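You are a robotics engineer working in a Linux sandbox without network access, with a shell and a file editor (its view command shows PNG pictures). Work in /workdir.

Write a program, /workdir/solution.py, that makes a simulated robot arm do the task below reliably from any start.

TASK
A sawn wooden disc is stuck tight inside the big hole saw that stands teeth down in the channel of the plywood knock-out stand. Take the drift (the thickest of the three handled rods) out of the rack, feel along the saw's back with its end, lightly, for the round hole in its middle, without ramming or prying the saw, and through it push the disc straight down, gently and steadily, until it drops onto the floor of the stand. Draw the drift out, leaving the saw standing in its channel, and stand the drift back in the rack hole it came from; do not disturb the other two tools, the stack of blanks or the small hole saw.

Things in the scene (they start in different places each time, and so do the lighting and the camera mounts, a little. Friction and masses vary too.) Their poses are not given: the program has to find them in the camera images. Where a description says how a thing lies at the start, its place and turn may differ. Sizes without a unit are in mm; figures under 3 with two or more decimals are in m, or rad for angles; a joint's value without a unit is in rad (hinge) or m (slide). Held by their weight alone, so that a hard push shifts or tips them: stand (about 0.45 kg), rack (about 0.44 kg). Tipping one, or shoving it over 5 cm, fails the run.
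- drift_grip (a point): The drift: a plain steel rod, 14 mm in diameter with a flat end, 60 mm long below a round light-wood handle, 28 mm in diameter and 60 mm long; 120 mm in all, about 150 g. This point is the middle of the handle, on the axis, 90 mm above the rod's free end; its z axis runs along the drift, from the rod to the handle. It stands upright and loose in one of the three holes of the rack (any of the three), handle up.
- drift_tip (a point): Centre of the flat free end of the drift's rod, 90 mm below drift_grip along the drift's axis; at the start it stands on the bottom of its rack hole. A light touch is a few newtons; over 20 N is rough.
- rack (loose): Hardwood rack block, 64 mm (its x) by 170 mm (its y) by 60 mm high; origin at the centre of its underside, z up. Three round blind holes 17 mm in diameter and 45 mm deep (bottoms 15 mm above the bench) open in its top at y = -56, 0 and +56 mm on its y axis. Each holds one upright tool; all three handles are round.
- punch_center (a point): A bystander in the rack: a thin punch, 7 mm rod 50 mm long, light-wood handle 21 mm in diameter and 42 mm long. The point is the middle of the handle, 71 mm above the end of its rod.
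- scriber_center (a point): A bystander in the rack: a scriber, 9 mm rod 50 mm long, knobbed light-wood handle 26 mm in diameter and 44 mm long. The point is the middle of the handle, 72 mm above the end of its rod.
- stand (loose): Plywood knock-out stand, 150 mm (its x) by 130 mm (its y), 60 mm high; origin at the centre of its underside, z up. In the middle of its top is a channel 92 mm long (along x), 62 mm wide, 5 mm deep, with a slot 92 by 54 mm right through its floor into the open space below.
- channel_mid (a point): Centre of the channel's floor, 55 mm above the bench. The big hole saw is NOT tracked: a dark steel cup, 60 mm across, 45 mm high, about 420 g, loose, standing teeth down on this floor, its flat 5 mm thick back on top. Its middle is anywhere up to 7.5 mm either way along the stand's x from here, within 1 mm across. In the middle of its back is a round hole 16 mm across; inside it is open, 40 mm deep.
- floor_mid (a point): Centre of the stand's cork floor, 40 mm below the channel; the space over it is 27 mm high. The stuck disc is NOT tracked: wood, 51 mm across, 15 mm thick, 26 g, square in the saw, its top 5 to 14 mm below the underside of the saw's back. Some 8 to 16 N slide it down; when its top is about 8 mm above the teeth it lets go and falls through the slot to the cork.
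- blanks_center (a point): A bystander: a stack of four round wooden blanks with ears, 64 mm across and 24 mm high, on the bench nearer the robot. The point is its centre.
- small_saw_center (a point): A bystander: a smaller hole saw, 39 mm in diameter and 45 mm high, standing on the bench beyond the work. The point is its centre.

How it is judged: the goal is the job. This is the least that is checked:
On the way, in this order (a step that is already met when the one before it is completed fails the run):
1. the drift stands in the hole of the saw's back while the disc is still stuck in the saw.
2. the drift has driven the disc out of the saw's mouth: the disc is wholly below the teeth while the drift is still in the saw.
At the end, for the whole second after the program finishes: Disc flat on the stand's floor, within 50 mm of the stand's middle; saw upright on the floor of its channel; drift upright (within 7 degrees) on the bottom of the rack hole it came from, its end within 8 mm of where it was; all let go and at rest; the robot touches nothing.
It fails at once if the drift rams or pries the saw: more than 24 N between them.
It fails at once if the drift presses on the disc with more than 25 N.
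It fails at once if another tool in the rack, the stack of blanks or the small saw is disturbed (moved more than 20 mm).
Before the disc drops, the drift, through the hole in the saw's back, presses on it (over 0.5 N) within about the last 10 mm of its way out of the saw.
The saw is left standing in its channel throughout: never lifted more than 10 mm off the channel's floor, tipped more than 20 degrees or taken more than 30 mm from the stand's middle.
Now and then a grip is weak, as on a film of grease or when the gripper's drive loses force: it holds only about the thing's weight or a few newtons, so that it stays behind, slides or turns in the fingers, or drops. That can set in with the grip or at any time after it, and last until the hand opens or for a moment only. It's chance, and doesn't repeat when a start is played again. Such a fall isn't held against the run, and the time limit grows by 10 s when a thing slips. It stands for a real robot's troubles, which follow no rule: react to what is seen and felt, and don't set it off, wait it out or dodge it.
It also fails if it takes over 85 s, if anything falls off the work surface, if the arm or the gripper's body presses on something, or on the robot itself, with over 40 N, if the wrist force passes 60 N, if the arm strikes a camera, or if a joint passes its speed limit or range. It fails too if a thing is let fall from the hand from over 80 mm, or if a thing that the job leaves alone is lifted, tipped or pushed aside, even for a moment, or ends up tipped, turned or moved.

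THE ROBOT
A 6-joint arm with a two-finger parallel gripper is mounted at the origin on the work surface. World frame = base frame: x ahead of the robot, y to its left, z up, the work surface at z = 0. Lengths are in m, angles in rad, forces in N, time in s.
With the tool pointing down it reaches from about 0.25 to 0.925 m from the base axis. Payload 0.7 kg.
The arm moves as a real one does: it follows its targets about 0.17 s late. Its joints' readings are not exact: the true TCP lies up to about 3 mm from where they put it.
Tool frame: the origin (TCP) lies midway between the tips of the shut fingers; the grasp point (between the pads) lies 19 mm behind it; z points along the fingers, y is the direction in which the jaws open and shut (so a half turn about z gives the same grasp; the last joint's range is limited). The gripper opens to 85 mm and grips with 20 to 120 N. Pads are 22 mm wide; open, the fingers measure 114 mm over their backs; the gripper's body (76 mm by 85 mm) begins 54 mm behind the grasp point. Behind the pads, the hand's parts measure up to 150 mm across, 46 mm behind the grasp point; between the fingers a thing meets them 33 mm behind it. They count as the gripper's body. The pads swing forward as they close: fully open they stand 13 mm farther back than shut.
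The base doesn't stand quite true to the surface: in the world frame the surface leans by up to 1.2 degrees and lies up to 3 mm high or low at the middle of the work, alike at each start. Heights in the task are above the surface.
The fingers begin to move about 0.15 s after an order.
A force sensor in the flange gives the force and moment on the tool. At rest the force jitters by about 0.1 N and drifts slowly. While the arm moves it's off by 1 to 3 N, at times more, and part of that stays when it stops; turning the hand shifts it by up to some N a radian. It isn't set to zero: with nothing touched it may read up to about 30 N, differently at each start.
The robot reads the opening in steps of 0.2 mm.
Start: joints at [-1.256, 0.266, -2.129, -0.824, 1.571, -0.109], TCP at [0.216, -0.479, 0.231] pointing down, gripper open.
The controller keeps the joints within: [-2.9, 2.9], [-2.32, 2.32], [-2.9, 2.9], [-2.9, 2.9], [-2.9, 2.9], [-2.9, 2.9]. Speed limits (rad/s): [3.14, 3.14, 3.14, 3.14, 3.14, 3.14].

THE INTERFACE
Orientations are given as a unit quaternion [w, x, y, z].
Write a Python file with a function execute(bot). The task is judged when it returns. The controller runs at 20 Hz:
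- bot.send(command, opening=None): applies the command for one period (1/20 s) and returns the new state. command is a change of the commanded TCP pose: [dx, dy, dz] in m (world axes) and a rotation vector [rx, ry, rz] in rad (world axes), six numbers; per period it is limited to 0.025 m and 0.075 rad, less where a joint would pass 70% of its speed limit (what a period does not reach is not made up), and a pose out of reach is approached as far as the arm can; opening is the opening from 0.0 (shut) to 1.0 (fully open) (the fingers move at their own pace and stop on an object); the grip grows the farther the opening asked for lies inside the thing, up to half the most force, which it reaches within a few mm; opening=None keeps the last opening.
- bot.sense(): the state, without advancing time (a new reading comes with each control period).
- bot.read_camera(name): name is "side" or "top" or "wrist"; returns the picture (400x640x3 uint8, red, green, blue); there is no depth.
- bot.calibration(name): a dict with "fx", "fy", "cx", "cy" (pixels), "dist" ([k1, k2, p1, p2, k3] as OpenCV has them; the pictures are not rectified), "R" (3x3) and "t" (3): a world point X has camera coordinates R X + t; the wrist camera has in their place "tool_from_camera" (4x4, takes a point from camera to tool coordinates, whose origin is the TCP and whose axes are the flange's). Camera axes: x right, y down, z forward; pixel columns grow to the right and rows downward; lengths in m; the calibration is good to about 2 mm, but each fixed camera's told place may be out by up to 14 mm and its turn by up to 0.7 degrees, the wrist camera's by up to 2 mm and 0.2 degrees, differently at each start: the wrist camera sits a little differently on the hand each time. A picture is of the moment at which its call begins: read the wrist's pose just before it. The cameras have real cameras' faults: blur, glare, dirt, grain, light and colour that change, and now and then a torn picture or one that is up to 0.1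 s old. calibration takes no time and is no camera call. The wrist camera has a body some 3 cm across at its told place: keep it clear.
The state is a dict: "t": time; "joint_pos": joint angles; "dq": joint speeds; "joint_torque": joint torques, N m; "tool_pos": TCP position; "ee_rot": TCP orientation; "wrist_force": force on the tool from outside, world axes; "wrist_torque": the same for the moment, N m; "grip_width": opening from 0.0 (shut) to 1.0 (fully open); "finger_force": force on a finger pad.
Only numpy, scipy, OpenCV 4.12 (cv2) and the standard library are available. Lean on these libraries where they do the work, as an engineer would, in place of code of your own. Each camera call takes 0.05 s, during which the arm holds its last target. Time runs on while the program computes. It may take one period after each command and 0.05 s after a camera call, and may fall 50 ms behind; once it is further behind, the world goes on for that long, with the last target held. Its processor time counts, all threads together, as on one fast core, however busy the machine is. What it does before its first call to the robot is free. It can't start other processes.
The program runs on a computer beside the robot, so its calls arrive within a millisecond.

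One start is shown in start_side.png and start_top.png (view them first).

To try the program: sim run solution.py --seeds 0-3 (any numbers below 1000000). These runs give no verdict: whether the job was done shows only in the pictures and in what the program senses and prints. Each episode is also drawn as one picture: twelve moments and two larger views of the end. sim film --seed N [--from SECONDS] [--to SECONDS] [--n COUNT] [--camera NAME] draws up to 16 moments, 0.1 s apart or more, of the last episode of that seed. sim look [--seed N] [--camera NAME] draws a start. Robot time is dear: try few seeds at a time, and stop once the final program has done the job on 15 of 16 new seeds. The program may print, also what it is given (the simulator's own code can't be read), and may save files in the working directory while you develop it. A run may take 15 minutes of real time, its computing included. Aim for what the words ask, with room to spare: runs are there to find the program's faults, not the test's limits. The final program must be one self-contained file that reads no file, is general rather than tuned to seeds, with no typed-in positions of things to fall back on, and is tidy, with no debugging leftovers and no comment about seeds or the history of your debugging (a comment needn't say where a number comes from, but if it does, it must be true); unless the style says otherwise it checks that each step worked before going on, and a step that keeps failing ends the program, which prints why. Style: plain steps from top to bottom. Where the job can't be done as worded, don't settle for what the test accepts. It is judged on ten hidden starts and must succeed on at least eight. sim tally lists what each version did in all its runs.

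View /workdir/start_side.png

View /workdir/start_top.png

```bash
cd /workdir; ls -la; sim --help; sim run --help; sim look --help; sim film --help; nproc; python3 -V
```

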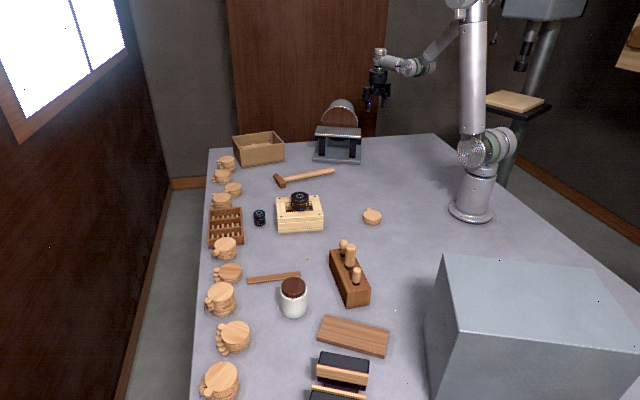

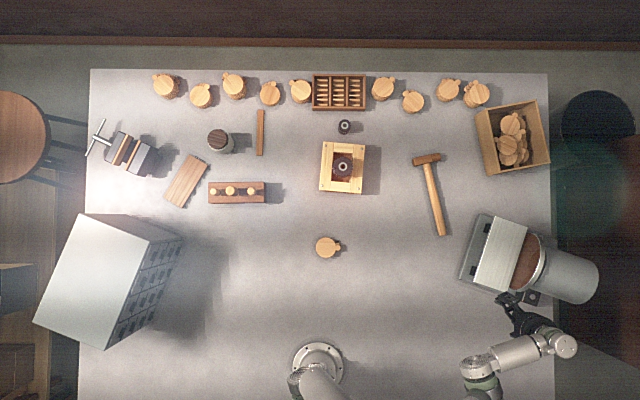

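```text
total 808
drwxr-xr-x  3 agent agent   4096 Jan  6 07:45 .
drwxr-xr-x 23 root  root    4096 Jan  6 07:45 ..
drwxr-xr-x  2 agent agent   4096 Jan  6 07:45 pics
-rw-r--r--  1 agent agent 378807 Jan  1  1970 start_side.png
-rw-r--r--  1 agent agent 432805 Jan  1  1970 start_top.png
usage: sim [-h] {run,look,film,tally} ...

positional arguments:
  {run,look,film,tally}

options:
  -h, --help            show this help message and exit
usage: sim run [-h] [--seeds SEEDS] [--film] program

positional arguments:
  program

options:
  -h, --help     show this help message and exit
  --seeds SEEDS
  --film
usage: sim look [-h] [--seed SEED] [--camera CAMERA]

options:
  -h, --help       show this help message and exit
  --seed SEED
  --camera CAMERA
usage: sim film [-h] [--seed SEED] [--from START] [--to STOP] [--n N]
                [--camera CAMERA]

options:
  -h, --help       show this help message and exit
  --seed SEED
  --from START
  --to STOP
  --n N
  --camera CAMERA
4
Python 3.13.15
```

```bash
cd /workdir; for s in 1 2 3 4 5 6; do sim look --seed $s --camera top; done; sim look --seed 1 --camera wrist; ls -la pics; python3 -c "import cv2,scipy,numpy;print(cv2.__version__,scipy.__version__,numpy.__version__)"; python3 -c "import matplotlib"
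```

```text
picture: /workdir/pics/look_1.png
picture: /workdir/pics/look_2.png
picture: /workdir/pics/look_3.png
picture: /workdir/pics/look_4.png
picture: /workdir/pics/look_5.png
picture: /workdir/pics/look_6.png
picture: /workdir/pics/look_7.png
total 2728
drwxr-xr-x 2 agent agent   4096 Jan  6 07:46 .
drwxr-xr-x 3 agent agent   4096 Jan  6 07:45 ..
-rw-r--r-- 1 agent agent 327902 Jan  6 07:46 look_1.png
-rw-r--r-- 1 agent agent 539834 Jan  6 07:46 look_2.png
-rw-r--r-- 1 agent agent 416150 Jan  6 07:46 look_3.png
-rw-r--r-- 1 agent agent 327944 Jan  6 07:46 look_4.png
-rw-r--r-- 1 agent agent 314377 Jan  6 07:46 look_5.png
-rw-r--r-- 1 agent agent 536338 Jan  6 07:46 look_6.png
-rw-r--r-- 1 agent agent 308215 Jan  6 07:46 look_7.png
4.12.0 1.16.1 2.3.5
Traceback (most recent call last):
  File "<string>", line 1, in <module>
    import matplotlib
ModuleNotFoundError: No module named 'matplotlib'
```

```bash
cd /workdir; python3 -c "
import cv2,numpy as np
im=[cv2.imread(f'pics/look_{i}.png') for i in range(1,8)]
print([i.shape for i in im])
cv2.imwrite('m.png',np.vstack([np.hstack(im[i:i+2]) for i in (0,2,4)]))"
```

View /workdir/m.png

View /workdir/pics/look_7.png

```text
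[(400, 640, 3), (400, 640, 3), (400, 640, 3), (400, 640, 3), (400, 640, 3), (400, 640, 3), (400, 640, 3)]
```

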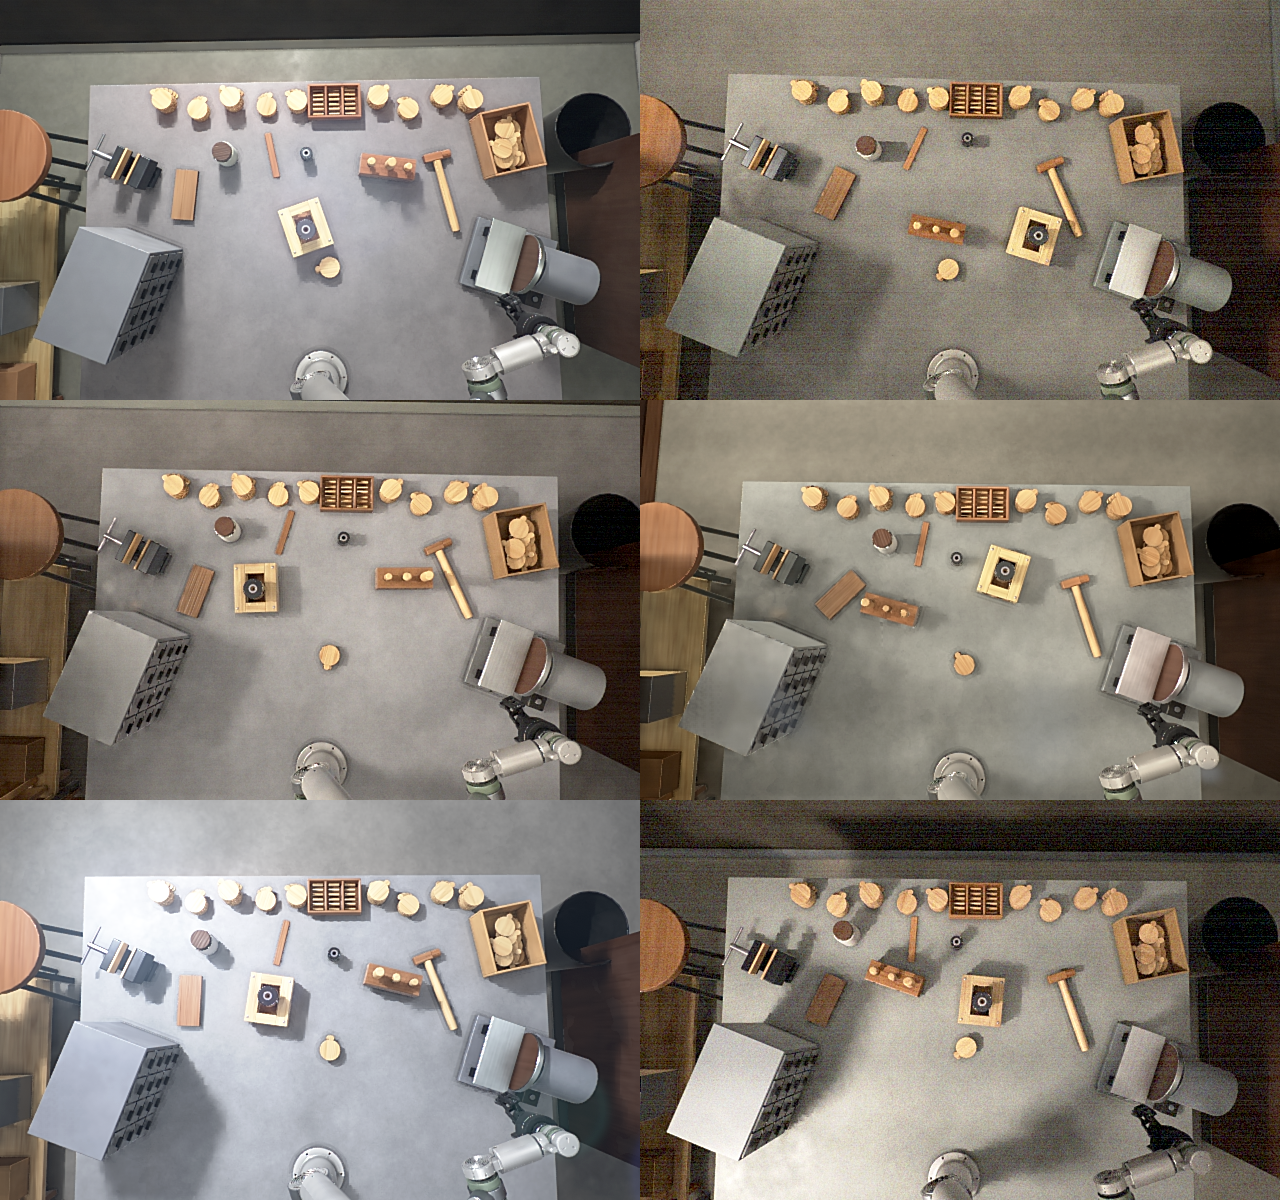

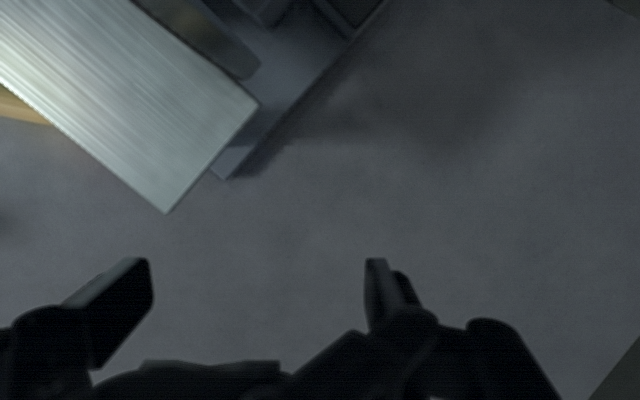

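```bash
cd /workdir; mkdir -p d; cat > probe.py <<'E'
import numpy as np, cv2, pickle, os, time
def execute(bot):
    np.set_printoptions(precision=4,suppress=True)
    print(bot.sense())
    for n in ('top','side','wrist'): print(n,bot.calibration(n))
    print(os.getcwd(), [a for a in dir(bot) if not a.startswith('_')])
    pickle.dump(dict(cal={n:bot.calibration(n) for n in ('top','side','wrist')},top=bot.read_camera('top'),side=bot.read_camera('side')),open('d/probe.pkl','wb'))
E
time sim run probe.py --seeds 1; sim tally
```

```text
seed 1: ran (1.4 s)
  peaks (forces smoothed over 0.04 s; joint_speed as a share of its limit): {'wrist_N': 0.02, 'joint_speed': 0.0}
  printed:
    {'t': 0.0, 'joint_pos': array([-1.2561,  0.2662, -2.1291, -0.8231,  1.5708, -0.1091]), 'dq': array([-0.0003,  0.0004, -0.0014,  0.0006,  0.0018,  0.0008]), 'joint_torque': array([ -0.0471, -21.7782,   9.0938,  -2.5243,   0.0107,   0.019 ]), 'tool_pos': array([ 0.2158, -0.4783,  0.2308]), 'ee_rot': array([-0.0004,  0.84  , -0.5426, -0.0005]), 'wrist_force': array([ 1.3788, -9.4396, -4.1977]), 'wrist_torque': array([0.0358, 0.0122, 0.0072]), 'finger_force': 0.0, 'grip_width': 1.0008196721311475}
    top {'fx': 387.2, 'fy': 387.2, 'cx': 323.5, 'cy': 198.7, 'dist': array([0., 0., 0., 0., 0.]), 'R': array([[-0.0198, -0.9998, -0.0019],
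           [-0.9957,  0.0199, -0.0907],
           [ 0.0907,  0.0001, -0.9959]]), 't': array([0.0098, 0.5418, 1.1978])}
    side {'fx': 360.09444444444443, 'fy': 359.6388888888889, 'cx': 323.3777777777778, 'cy': 199.73888888888888, 'dist': array([-0.0562,  0.0644,  0.0006,  0.0008, -0.0208]), 'R': array([[-0.9594,  0.2809, -0.0265],
           [ 0.1704,  0.5019, -0.8479],
           [-0.2249, -0.818 , -0.5294]]), 't': array([ 0.5259, -0.013 ,  1.3089])}
    wrist {'fx': 360.05, 'fy': 359.5916666666667, 'cx': 321.075, 'cy': 202.14166666666665, 'dist': array([-0.0553,  0.0627, -0.0009,  0.0009, -0.0205]), 'tool_from_camera': array([[-0.001 , -0.9651, -0.2619,  0.0665],
           [ 1.    , -0.0012,  0.0009,  0.0246],
           [-0.0012, -0.2619,  0.9651, -0.1431],
           [ 0.    ,  0.    ,  0.    ,  1.    ]])}
    /workdir ['MotionError', 'calibration', 'read_camera', 'send', 'sense']
1 run
version 1, probe.py: 1 runs, on seeds 1; peak wrist force 0 N, highest fall 0 mm, largest shift of a thing to be left alone 0 mm
The program as it stands hasn't run.

real	0m3.155s
user	0m0.027s
sys	0m0.008s
```

```bash
cd /workdir; mkdir -p tops; for s in $(seq 10 39); do f=$(sim look --seed $s --camera top | awk '{print $2}'); mv $f tops/$s.png; done; for i in 1 2 3 4 5 6; do cp pics/look_$i.png tops/$i.png; done; cp start_top.png tops/0.png
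cat > ortho.py <<'E'
import cv2,numpy as np,pickle,glob
cal=pickle.load(open('d/probe.pkl','rb'))['cal']['top']
def ortho(im,z=.06,res=.003):
    xs=np.arange(.85,.25,-res); ys=np.arange(.5,-.5,-res)
    X,Y=np.meshgrid(xs,ys,indexing='ij')
    P=np.stack([X,Y,np.full_like(X,z)],-1)@cal['R'].T+cal['t']
    u=P[...,0]/P[...,2]*cal['fx']+cal['cx']; v=P[...,1]/P[...,2]*cal['fy']+cal['cy']
    return cv2.remap(im,u.astype('f4'),v.astype('f4'),cv2.INTER_LINEAR)
if __name__=='__main__':
    o=[ortho(cv2.imread(f'tops/{s}.png')) for s in range(10,40)]
    cv2.imwrite('m.png',np.vstack([np.hstack(o[i:i+5]) for i in range(0,30,5)]))
E
python3 ortho.py; sim tally
```

View /workdir/m.png

```text
version 1, probe.py: 1 runs, on seeds 1; peak wrist force 0 N, highest fall 0 mm, largest shift of a thing to be left alone 0 mm
The program as it stands hasn't run.
```

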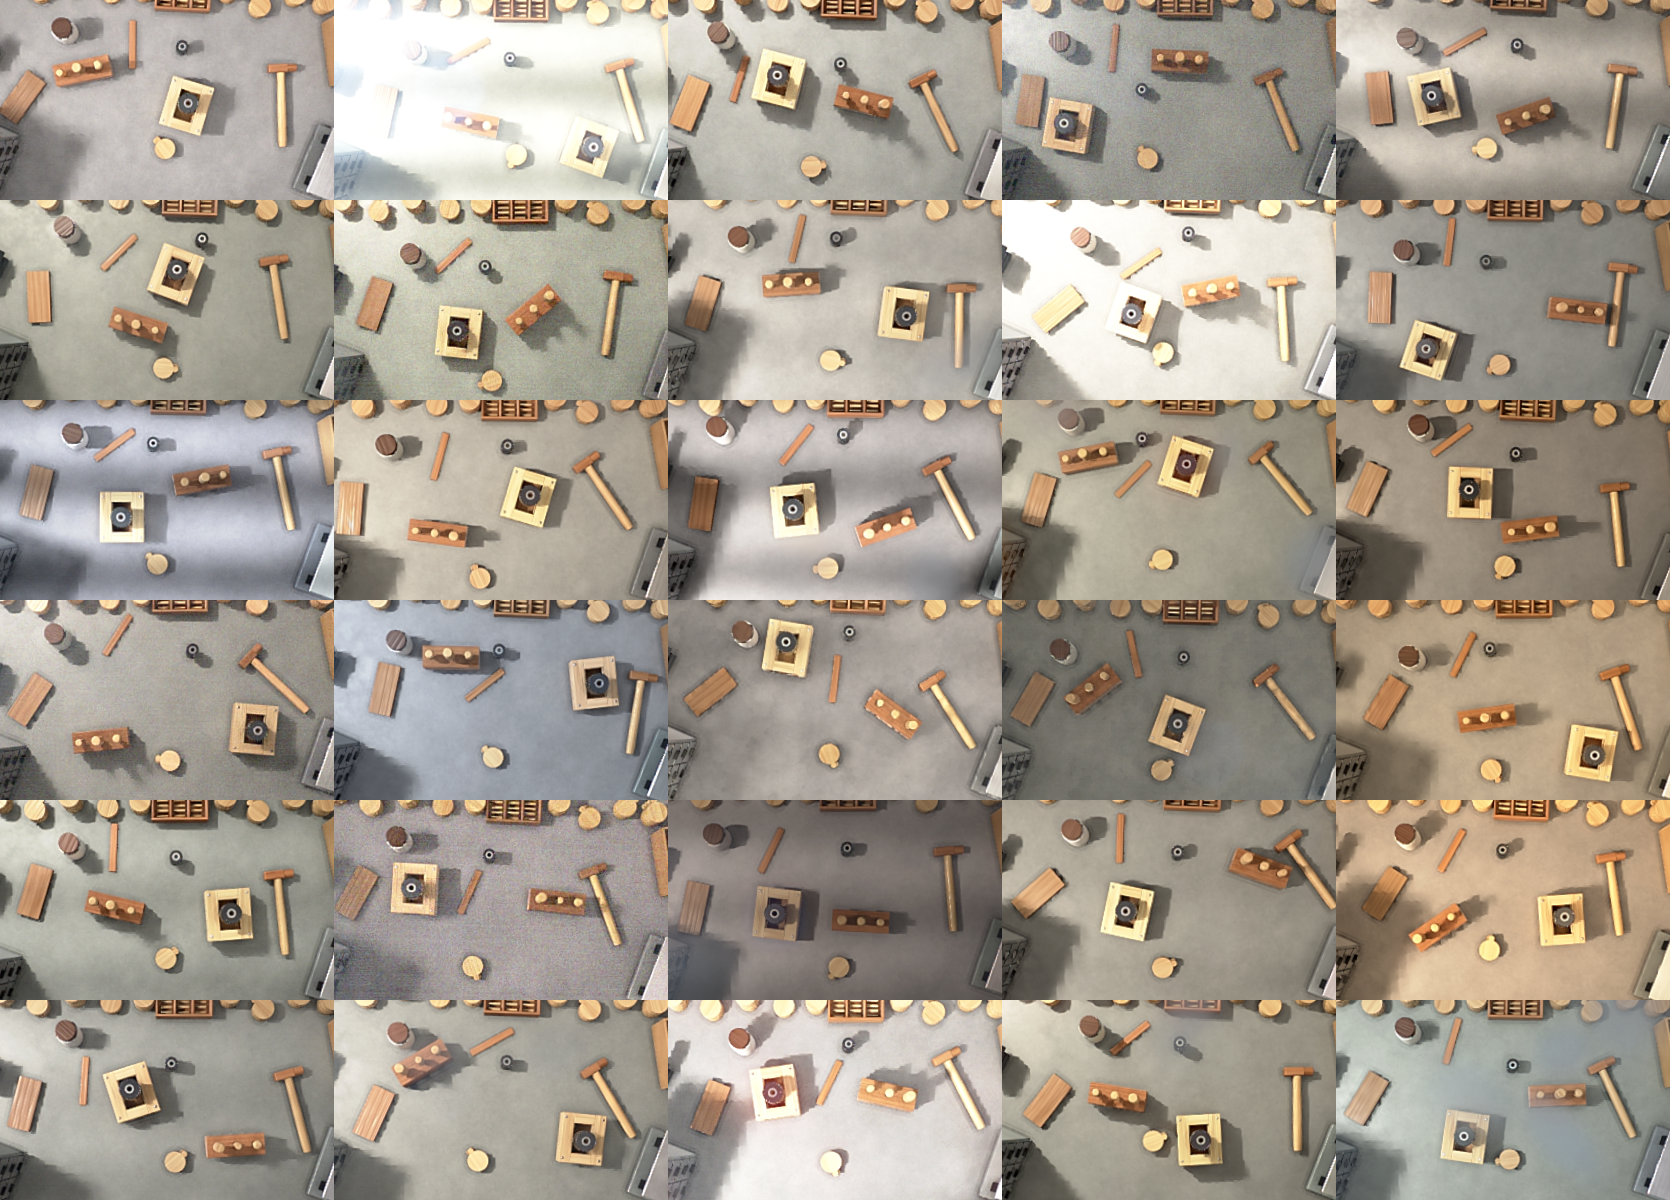

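```bash
cd /workdir; cat > coarse.py <<'E'
import cv2,numpy as np,time
from ortho import ortho
RES=.004
def disc(r,n):
    g=(np.arange(n)-n//2)*RES
    return np.clip((r-np.hypot(*np.meshgrid(g,g)))/RES+.5,0,1).astype('f4')
def mean(img,k): return cv2.filter2D(img,-1,k/k.sum(),borderType=cv2.BORDER_REPLICATE)
def saw(im):
    g=np.log(ortho(im,.1,RES).astype('f4').mean(2)+20)
    n=41
    cup=mean(g,disc(.028,n)-disc(.016,n)); ring=mean(g,disc(.013,n)-disc(.007,n)); top=mean(g,disc(.064,n)-disc(.046,n))
    s=np.minimum(top-cup,2*(ring-cup))
    o=ortho(im,.06,RES).astype('f4'); warm=(o[...,2]-o[...,0])/(o.sum(2)+30)
    return s
def rack(im):
    o=ortho(im,.06,RES).astype('f4')+10
    red=np.log(o[...,2]/o[...,1])+.3*np.log(o[...,2]/o[...,0])
    g=np.log(ortho(im,.112,RES).astype('f4')[...,1]+20)
    spot=cv2.dilate(mean(g,disc(.010,15))-mean(g,disc(.026,15)-disc(.017,15)),np.ones((3,3)))
    n=61; a=(np.arange(n)-n//2)*RES; X,Y=np.meshgrid(-a,-a,indexing='ij')
    best=[]
    angs=np.radians(np.arange(-90,90,7.5))
    for t in angs:
        u=X*np.cos(t)+Y*np.sin(t); v=-X*np.sin(t)+Y*np.cos(t)
        inn=((abs(u)<.032)&(abs(v)<.085)); out=((abs(u)<.050)&(abs(v)<.103))&~((abs(u)<.038)&(abs(v)<.091))
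        box=cv2.filter2D(red,-1,(inn/inn.sum()-out/out.sum()).astype('f4'))
        sh=[cv2.warpAffine(spot,np.float32([[1,0,k*.056*np.cos(t)/RES],[0,1,-k*.056*np.sin(t)/RES]]),spot.shape[::-1]) for k in (-1,0,1)]
        best.append(np.maximum(box,0)*np.maximum(np.min(sh,0)+np.mean(sh,0),0))
    best=np.array(best)
    return best.max(0),angs[best.argmax(0)]
def peaks(s,k=2):
    s=s.copy(); r=[]
    for _ in range(k):
        i=np.unravel_index(s.argmax(),s.shape); r.append((i,s[i])); cv2.circle(s,(int(i[1]),int(i[0])),20,-9,-1)
    return r
O=[]
for sd in list(range(10,40))+list(range(7)):
    im=cv2.imread(f'tops/{sd}.png'); t=time.time()
    a=peaks(saw(im)); R,A=rack(im); b=peaks(R)
    print(sd,'%.2f %.2f | %.3f %.3f'%(a[0][1],a[1][1],b[0][1],b[1][1]),np.degrees(A[b[0][0]]).round(),'%.2f'%(time.time()-t), [(round(.85-i[0]*RES,2),round(.5-i[1]*RES,2)) for i in (map(int,a[0][0]),map(int,b[0][0])) for i in [list(i)]])
    o=ortho(im,.06,RES); cv2.circle(o,tuple(map(int,a[0][0][::-1])),6,(0,255,0),2); cv2.circle(o,tuple(map(int,b[0][0][::-1])),6,(255,0,0),2);O.append(o)
cv2.imwrite('m.png',np.vstack([np.hstack(O[i:i+6]) for i in range(0,36,6)]))
E
python3 coarse.py
```

View /workdir/m.png

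```text
10 0.65 0.40 | 0.387 0.213 15.0 0.09 [(0.54, -0.06), (0.64, 0.26)]
11 0.32 0.24 | 0.033 0.030 -15.0 0.09 [(0.41, -0.26), (0.49, 0.09)]
12 0.66 0.44 | 0.509 0.171 -15.0 0.08 [(0.61, 0.17), (0.55, -0.08)]
13 0.44 0.36 | 0.434 0.086 0.0 0.08 [(0.48, 0.3), (0.67, -0.03)]
14 0.60 0.36 | 0.429 0.182 22.0 0.08 [(0.54, 0.2), (0.5, -0.07)]
15 0.69 0.39 | 0.385 0.104 -15.0 0.08 [(0.63, -0.03), (0.48, 0.09)]
16 0.83 0.40 | 0.459 0.201 38.0 0.08 [(0.45, 0.13), (0.52, -0.1)]
17 0.75 0.39 | 0.406 0.144 0.0 0.08 [(0.5, -0.2), (0.6, 0.13)]
18 0.54 0.33 | 0.185 0.137 15.0 0.08 [(0.52, 0.1), (0.58, -0.12)]
19 0.59 0.39 | 0.493 0.142 -7.0 0.09 [(0.4, 0.22), (0.52, -0.22)]
20 0.61 0.44 | 0.485 0.106 7.0 0.08 [(0.5, 0.13), (0.61, -0.1)]
21 0.78 0.39 | 0.375 0.125 -7.0 0.08 [(0.56, -0.08), (0.45, 0.19)]
22 0.63 0.51 | 0.416 0.213 22.0 0.08 [(0.52, 0.12), (0.47, -0.15)]
23 0.76 0.33 | 0.336 0.155 15.0 0.08 [(0.65, -0.05), (0.68, 0.24)]
24 0.92 0.42 | 0.629 0.160 7.0 0.08 [(0.57, 0.1), (0.46, -0.08)]
25 0.63 0.32 | 0.393 0.211 7.0 0.08 [(0.46, -0.26), (0.43, 0.2)]
26 0.66 0.39 | 0.478 0.124 0.0 0.08 [(0.6, -0.28), (0.68, 0.15)]
27 0.74 0.31 | 0.367 0.168 -38.0 0.08 [(0.71, 0.14), (0.51, -0.18)]
28 0.78 0.27 | 0.387 0.176 38.0 0.08 [(0.48, -0.02), (0.58, 0.23)]
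29 0.64 0.40 | 0.549 0.143 7.0 0.08 [(0.39, -0.26), (0.49, 0.05)]
30 0.77 0.45 | 0.510 0.240 -15.0 0.07 [(0.51, -0.18), (0.53, 0.16)]
31 0.53 0.35 | 0.481 0.082 -7.0 0.07 [(0.58, 0.26), (0.55, -0.17)]
32 0.42 0.38 | 0.433 0.184 0.0 0.07 [(0.51, 0.17), (0.49, -0.08)]
33 0.79 0.36 | 0.594 0.341 -22.0 0.07 [(0.51, 0.12), (0.65, -0.28)]
34 0.53 0.46 | 0.484 0.175 38.0 0.07 [(0.48, -0.17), (0.47, 0.2)]
35 0.69 0.35 | 0.407 0.149 0.0 0.07 [(0.58, 0.11), (0.41, -0.2)]
36 0.58 0.33 | 0.187 0.141 30.0 0.07 [(0.43, -0.24), (0.66, 0.24)]
37 0.64 0.39 | 0.245 0.169 -15.0 0.07 [(0.57, 0.18), (0.57, -0.16)]
38 0.78 0.34 | 0.465 0.119 -7.0 0.07 [(0.43, -0.09), (0.56, 0.16)]
39 0.48 0.33 | 0.246 0.125 0.0 0.08 [(0.44, 0.11), (0.57, -0.16)]
0 0.62 0.33 | 0.165 0.160 0.0 0.08 [(0.63, -0.06), (0.85, -0.0)]
1 0.41 0.29 | 0.285 0.074 -7.0 0.08 [(0.45, 0.05), (0.63, -0.2)]
2 0.73 0.38 | 0.616 0.170 -15.0 0.08 [(0.42, -0.22), (0.45, 0.08)]
3 0.77 0.39 | 0.477 0.259 0.0 0.08 [(0.57, 0.21), (0.6, -0.25)]
4 0.73 0.32 | 0.383 0.116 -15.0 0.08 [(0.61, -0.12), (0.51, 0.23)]
5 0.61 0.34 | 0.409 0.087 -15.0 0.08 [(0.55, 0.16), (0.59, -0.22)]
6 0.71 0.42 | 0.449 0.161 -22.0 0.08 [(0.53, -0.05), (0.61, 0.21)]
```

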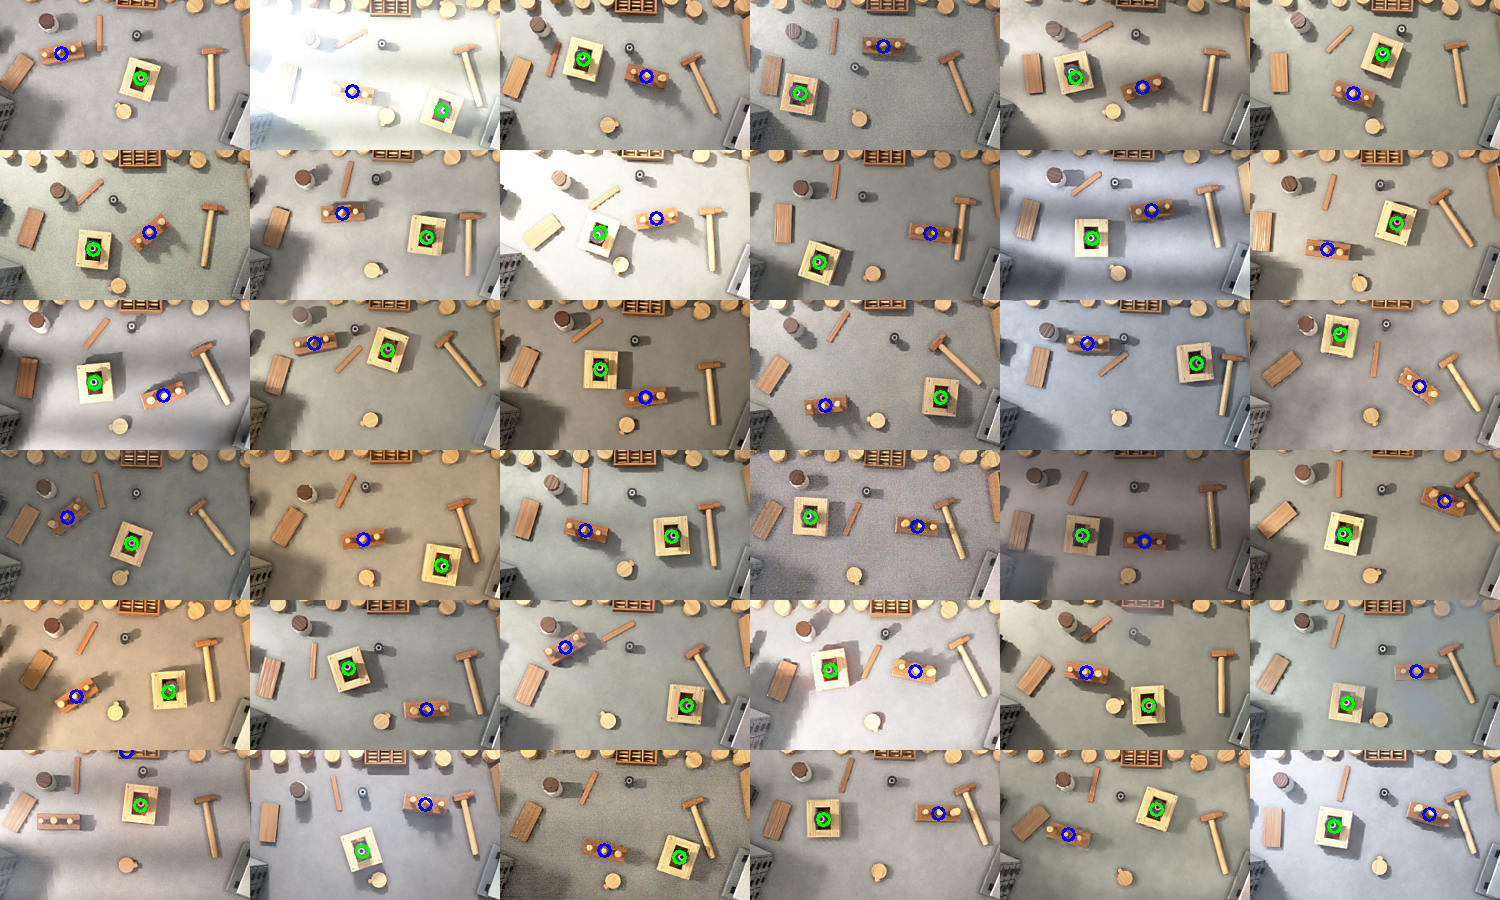

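```bash
cd /workdir; cat > base.py <<'E'
import cv2
import numpy as np
from scipy.spatial.transform import Rotation as Rot
cv2.setNumThreads(1)
RES=.004
def disc(r,n):
    g=(np.arange(n)-n//2)*RES
    return np.clip((r-np.hypot(*np.meshgrid(g,g)))/RES+.5,0,1).astype('f4')
def mean(img,k): return cv2.filter2D(img,-1,k/k.sum(),borderType=cv2.BORDER_REPLICATE)
def ortho(im,cal,z,res=RES):
    xs=np.arange(.85,.25,-res); ys=np.arange(.5,-.5,-res)
    X,Y=np.meshgrid(xs,ys,indexing='ij')
    P=np.stack([X,Y,np.full_like(X,z)],-1)@cal['R'].T+cal['t']
    u=P[...,0]/P[...,2]*cal['fx']+cal['cx']; v=P[...,1]/P[...,2]*cal['fy']+cal['cy']
    return cv2.remap(im,u.astype('f4'),v.astype('f4'),cv2.INTER_LINEAR)
def pk(s):
    s=s.copy(); s[:22]=-9; s[:,:30]=-9; s[:,-30:]=-9
    i=np.unravel_index(s.argmax(),s.shape); return i,np.array([.85-i[0]*RES,.5-i[1]*RES])
def saw(im,cal):
    g=np.log(ortho(im,cal,.1).astype('f4').mean(2)+20)
    n=41
    cup=mean(g,disc(.028,n)-disc(.016,n)); ring=mean(g,disc(.013,n)-disc(.007,n)); top=mean(g,disc(.064,n)-disc(.046,n))
    return pk(np.minimum(top-cup,2*(ring-cup)))[1]
def rack(im,cal):
    o=ortho(im,cal,.06).astype('f4')+10
    red=np.log(o[...,2]/o[...,1])+.3*np.log(o[...,2]/o[...,0])
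    g=np.log(ortho(im,cal,.112).astype('f4')[...,1]+20)
    spot=cv2.dilate(mean(g,disc(.010,15))-mean(g,disc(.026,15)-disc(.017,15)),np.ones((3,3)))
    n=61; a=(np.arange(n)-n//2)*RES; X,Y=np.meshgrid(-a,-a,indexing='ij')
    best=[]
    angs=np.radians(np.arange(-90,90,7.5))
    for t in angs:
        u=X*np.cos(t)+Y*np.sin(t); v=-X*np.sin(t)+Y*np.cos(t)
        inn=((abs(u)<.032)&(abs(v)<.085)); out=((abs(u)<.050)&(abs(v)<.103))&~((abs(u)<.038)&(abs(v)<.091))
        box=cv2.filter2D(red,-1,(inn/inn.sum()-out/out.sum()).astype('f4'))
        sh=[cv2.warpAffine(spot,np.float32([[1,0,k*.056*np.cos(t)/RES],[0,1,-k*.056*np.sin(t)/RES]]),spot.shape[::-1]) for k in (-1,0,1)]
        best.append(np.maximum(box,0)*np.maximum(np.min(sh,0)+np.mean(sh,0),0))
    best=np.array(best); i,p=pk(best.max(0))
    return p,angs[best.argmax(0)[i]]
def down(yaw): return Rot.from_euler('z',yaw)*Rot.from_euler('x',np.pi)
class Arm:
    def __init__(s,bot):
        s.bot=bot; s.st=bot.sense(); s.p=s.st['tool_pos'].copy(); s.r=s.rot(); s.log=[]
    def rot(s): return Rot.from_quat(s.st['ee_rot'],scalar_first=True)
    def step(s,p=None,r=None,opening=None):
        p=s.p if p is None else np.array(p); r=s.r if r is None else r
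        s.st=s.bot.send(np.r_[p-s.p,(r*s.r.inv()).as_rotvec()],opening); s.p=p; s.r=r
        s.log.append(dict(s.st,cmd=p.copy()))
    def wait(s,t,opening=None):
        for _ in range(round(t*20)): s.step(opening=opening)
    def move(s,p,r=None,v=.25,w=.8):
        p=np.array(p); r=s.r if r is None else r; p0,r0=s.p,s.r; rv=(r*r0.inv()).as_rotvec(); d=np.linalg.norm(p-p0)
        n=int(np.ceil(20*max(1.5*d/v,1.5*np.linalg.norm(rv)/w,np.sqrt(6*d/1.0),.1)))
        for i in range(1,n+1):
            u=i/n; u=u*u*(3-2*u); s.step(p0+u*(p-p0),Rot.from_rotvec(u*rv)*r0)
E
cat base.py > c1.py; cat >> c1.py <<'E'
import pickle,time
def execute(bot):
    np.set_printoptions(precision=4,suppress=True)
    cal={n:bot.calibration(n) for n in ('top','side','wrist')}
    top=bot.read_camera('top'); side=bot.read_camera('side'); a=Arm(bot)
    S=saw(top[...,::-1],cal['top']); K,ang=rack(top[...,::-1],cal['top']); print(S,K,ang)
    shots=[]
    def shot(tag):
        a.wait(.5); st=bot.sense(); shots.append((tag,st,bot.read_camera('wrist')))
        print(tag,round(st['t'],2),(st['tool_pos']-a.p)*1e3,np.degrees((a.rot()*a.r.inv()).as_rotvec()),st['joint_pos'],st['wrist_force'])
    def ex(y): return np.array([np.cos(y),np.sin(y)])
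    a.move(a.p+[0,0,.05])
    a.move([*S,.21],down(ang),v=.35); shot('saw0')
    a.move([*(S-.04*ex(ang)),.16]); shot('saw1')
    a.move([*(K-.02*ex(ang)),.22]); shot('rack0')
    a.move([*(K+.03*ex(ang)),.20]); shot('rack1')
    y=ang+np.pi/2*(1 if np.arctan2(K[1],K[0])>ang else -1)
    a.move([*(K-.03*ex(y)),.22],down(y)); shot('rack2')
    a.move([*K,.18],down(y)); shot('rack3')
    pickle.dump(dict(cal=cal,top=top,side=side,shots=shots,log=a.log,S=S,K=K,ang=ang),open('d/c1_%d_%d.pkl'%(S[0]*1000,S[1]*1000),'wb'))
E
sim run c1.py --seeds 11; sim run c1.py --seeds 0-2; sim run c1.py --seeds 32; ls d
cat > show.py <<'E'
import pickle,glob,cv2,numpy as np
rows=[]
for f in sorted(glob.glob('d/c1*')):
    D=pickle.load(open(f,'rb')); rows.append(np.hstack([D['shots'][i][2][...,::-1] for i in (1,2,4)]))
cv2.imwrite('m.png',np.vstack(rows))
E
python3 show.py
```

View /workdir/m.png

```text
seed 11: ran (14.29 s, 0.09 s of it while the program computed)
  peaks (forces smoothed over 0.04 s; joint_speed as a share of its limit): {'wrist_N': 0.83, 'joint_speed': 0.25}
  printed:
    [ 0.406 -0.272] [0.478 0.088] -0.1308996938995747
    saw0 3.19 [-0.0553 -0.5182  0.614 ] [-0.0287 -0.079  -0.031 ] [-0.7086  0.2461 -2.2537 -0.9304  1.5713 -0.5772] [-5.4844  5.3335 -5.2692]
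    saw1 4.39 [ 0.427  -0.0676  0.7435] [-0.0319 -0.1025  0.043 ] [-0.7557  0.322  -2.4112 -1.1641  1.5716 -0.6256] [-5.1926  5.7037 -5.587 ]
    rack0 7.19 [ 0.0014 -0.5005  0.4695] [-0.0109 -0.0689 -0.0312] [ 0.0716  0.1856 -2.2954 -0.9114  1.5705  0.203 ] [-5.8384  5.7636 -5.8687]
    rack1 8.34 [ 0.0253 -0.2303  0.7668] [-0.0165 -0.0973  0.0017] [ 0.0525  0.31   -2.1987 -0.9396  1.5704  0.1834] [-5.4861  5.1808 -5.609 ]
    rack2 11.84 [ 0.293  -0.3478  0.594 ] [ 0.0639 -0.0411 -0.0037] [ 0.0011  0.2047 -2.2672 -0.9019  1.5719 -1.4388] [-5.07    8.7032 -5.7388]
    rack3 12.94 [ 0.1796 -0.5337  0.8821] [ 0.0749 -0.0541 -0.024 ] [ 0.0625  0.3122 -2.2996 -1.042   1.572  -1.377 ] [-5.8796  8.7683 -5.9996]
seed 11 drawn, picture: /workdir/pics/film_2_11.png
1 run
seed 0: ran (14.9 s, 0.1 s of it while the program computed)
  peaks (forces smoothed over 0.04 s; joint_speed as a share of its limit): {'wrist_N': 0.97, 'joint_speed': 0.25}
  printed:
    [ 0.534 -0.244] [0.59  0.136] 0.1308996938995747
    saw0 3.65 [ 0.0363 -0.5284  0.6821] [-0.0157 -0.1012 -0.0194] [-0.5271  0.4075 -1.9839 -0.8223  1.5714 -0.6577] [ -4.8882   5.348  -16.3981]
    saw1 4.85 [ 0.4962 -0.1928  0.908 ] [-0.0277 -0.1154  0.0313] [-0.5705  0.4549 -2.1319 -1.0179  1.5715 -0.7019] [ -4.071    5.1907 -16.4282]
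    rack0 7.8 [ 0.0856 -0.5132  0.494 ] [ 0.0063 -0.0722 -0.0241] [ 0.1312  0.3878 -1.9769 -0.7952  1.5707  0.0007] [ -3.6066   5.4368 -16.7095]
    rack1 8.95 [ 0.0591 -0.2541  0.8181] [ 0.0072 -0.1012 -0.0027] [ 0.1316  0.5013 -1.8522 -0.7845  1.5707  0.0007] [ -4.7214   5.418  -16.4277]
    rack2 12.45 [ 0.2296 -0.2728  0.5213] [ 0.0652 -0.0049  0.0043] [ 0.0813  0.4178 -1.9239 -0.771   1.5719 -1.6205] [ -0.6835  -5.7069 -16.4395]
    rack3 13.55 [ 0.1904 -0.4424  0.8689] [ 0.0766 -0.029  -0.0092] [ 0.1308  0.4889 -1.9617 -0.8805  1.5721 -1.5708] [ -1.0411  -6.5544 -16.2668]
seed 1: ran (14.65 s, 0.1 s of it while the program computed)
  peaks (forces smoothed over 0.04 s; joint_speed as a share of its limit): {'wrist_N': 0.99, 'joint_speed': 0.28}
  printed:
    [0.446 0.052] [ 0.634 -0.2  ] -0.1308996938995747
    saw0 3.75 [-0.1059 -0.4824  0.5598] [ 0.0003 -0.0727 -0.025 ] [-0.0127  0.1772 -2.356  -0.9636  1.5708  0.1187] [ 4.0912 -3.8713 -4.5449]
    saw1 4.95 [ 0.5777 -0.2957  0.9366] [-0.0151 -0.1448 -0.0031] [-0.0004  0.2661 -2.5253 -1.2231  1.5705  0.1305] [ 3.9391 -4.365  -3.7553]
    rack0 7.55 [ 0.0239 -0.1986  0.5857] [-0.0444 -0.0672  0.0131] [-0.3999  0.4874 -1.7994 -0.7174  1.5705 -0.2692] [ 3.1242 -4.0669 -4.1666]
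    rack1 8.7 [ 0.031  -0.3882  0.8605] [-0.0307 -0.0993 -0.0053] [-0.381   0.5985 -1.6631 -0.6925  1.5709 -0.25  ] [ 3.1601 -4.1003 -4.0975]
    rack2 12.2 [ 0.0038 -0.2418  0.3725] [-0.0479  0.0641 -0.0032] [-0.3475  0.5136 -1.7504 -0.6925  1.5696  1.3543] [ -1.0692 -10.6574  -4.5639]
    rack3 13.3 [ 0.2278 -0.1531  0.9479] [-0.087  -0.0179  0.0085] [-0.3913  0.5801 -1.7777 -0.7879  1.5695  1.3102] [ -1.4547 -10.1406  -3.6732]
seed 2: ran (13.94 s, 0.09 s of it while the program computed)
  peaks (forces smoothed over 0.04 s; joint_speed as a share of its limit): {'wrist_N': 0.97, 'joint_speed': 0.26}
  printed:
    [ 0.446 -0.244] [0.462 0.06 ] -0.1308996938995747
    saw0 3.19 [-0.1605 -0.4719  0.5669] [-0.0238 -0.0712 -0.0332] [-0.6144  0.2789 -2.2023 -0.9116  1.5712 -0.4829] [ -0.6847  -1.8348 -14.2286]
    saw1 4.39 [ 0.5993 -0.2086  0.8946] [-0.0456 -0.1244  0.0389] [-0.6527  0.3456 -2.3617 -1.1387  1.5715 -0.5225] [  0.1439  -1.6843 -13.4508]
    rack0 6.84 [-0.0751 -0.4953  0.3345] [-0.0061 -0.0516 -0.0329] [ 0.0113  0.1486 -2.3464 -0.9251  1.5707  0.1427] [ -0.5209  -1.8133 -14.2047]
    rack1 7.99 [ 0.0202 -0.2412  0.8112] [-0.0212 -0.1036  0.0005] [-0.0025  0.2782 -2.2515 -0.9608  1.5704  0.1284] [ -0.9325  -1.5202 -14.2341]
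    rack2 11.49 [ 0.2813 -0.3255  0.5871] [ 0.0644 -0.0404 -0.0015] [-0.0601  0.1715 -2.3139 -0.9153  1.572  -1.5   ] [ -3.2262  -1.0553 -13.9369]
    rack3 12.59 [ 0.1568 -0.57    0.9032] [ 0.0715 -0.0562 -0.0228] [ 0.0043  0.2822 -2.3533 -1.0657  1.572  -1.4352] [ -3.2707  -1.5852 -14.0388]
seed 0 drawn, picture: /workdir/pics/film_5_0.png
seed 1 drawn, picture: /workdir/pics/film_5_1.png
seed 2 drawn, picture: /workdir/pics/film_5_2.png
3 run
seed 32: ran (14.73 s, 0.08 s of it while the program computed)
  peaks (forces smoothed over 0.04 s; joint_speed as a share of its limit): {'wrist_N': 0.91, 'joint_speed': 0.28}
  printed:
    [0.498 0.172] [ 0.474 -0.076] 0.0
    saw0 4.33 [ 0.078  -0.5129  0.6285] [-0.0038 -0.0888 -0.0168] [ 0.223   0.309  -2.1532 -0.8929  1.5704  0.2233] [ 6.2751 -2.1928  6.8936]
    saw1 5.53 [ 0.4047 -0.2485  0.8366] [ 0.0001 -0.1105 -0.0014] [ 0.2417  0.3689 -2.3133 -1.1132  1.5703  0.2417] [ 6.5689 -2.257   7.1306]
    rack0 7.63 [-0.1211 -0.0918  0.2762] [-0.0381 -0.0372  0.0332] [-0.2904  0.1739 -2.3123 -0.9162  1.5703 -0.291 ] [ 6.2431 -2.2184  6.8577]
    rack1 8.78 [ 0.0414 -0.3179  0.8074] [-0.0152 -0.1038 -0.0001] [-0.2627  0.3021 -2.2119 -0.945   1.571  -0.2627] [ 6.6052 -2.3378  7.063 ]
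    rack2 12.28 [ 0.2972 -0.3136  0.6036] [-0.072  -0.0159  0.0007] [-0.217   0.2024 -2.2704 -0.9026  1.5696  1.3537] [ 3.3281 -3.1188  6.9662]
    rack3 13.38 [ 0.1721 -0.0536  0.8982] [-0.0847 -0.0248  0.0213] [-0.2778  0.3036 -2.315  -1.0486  1.5695  1.2927] [ 3.5699 -2.3277  6.9906]
seed 32 drawn, picture: /workdir/pics/film_6_32.png
1 run
c1_406_-272.pkl
c1_445_-244.pkl
c1_445_51.pkl
c1_498_172.pkl
c1_534_-244.pkl
probe.pkl
```

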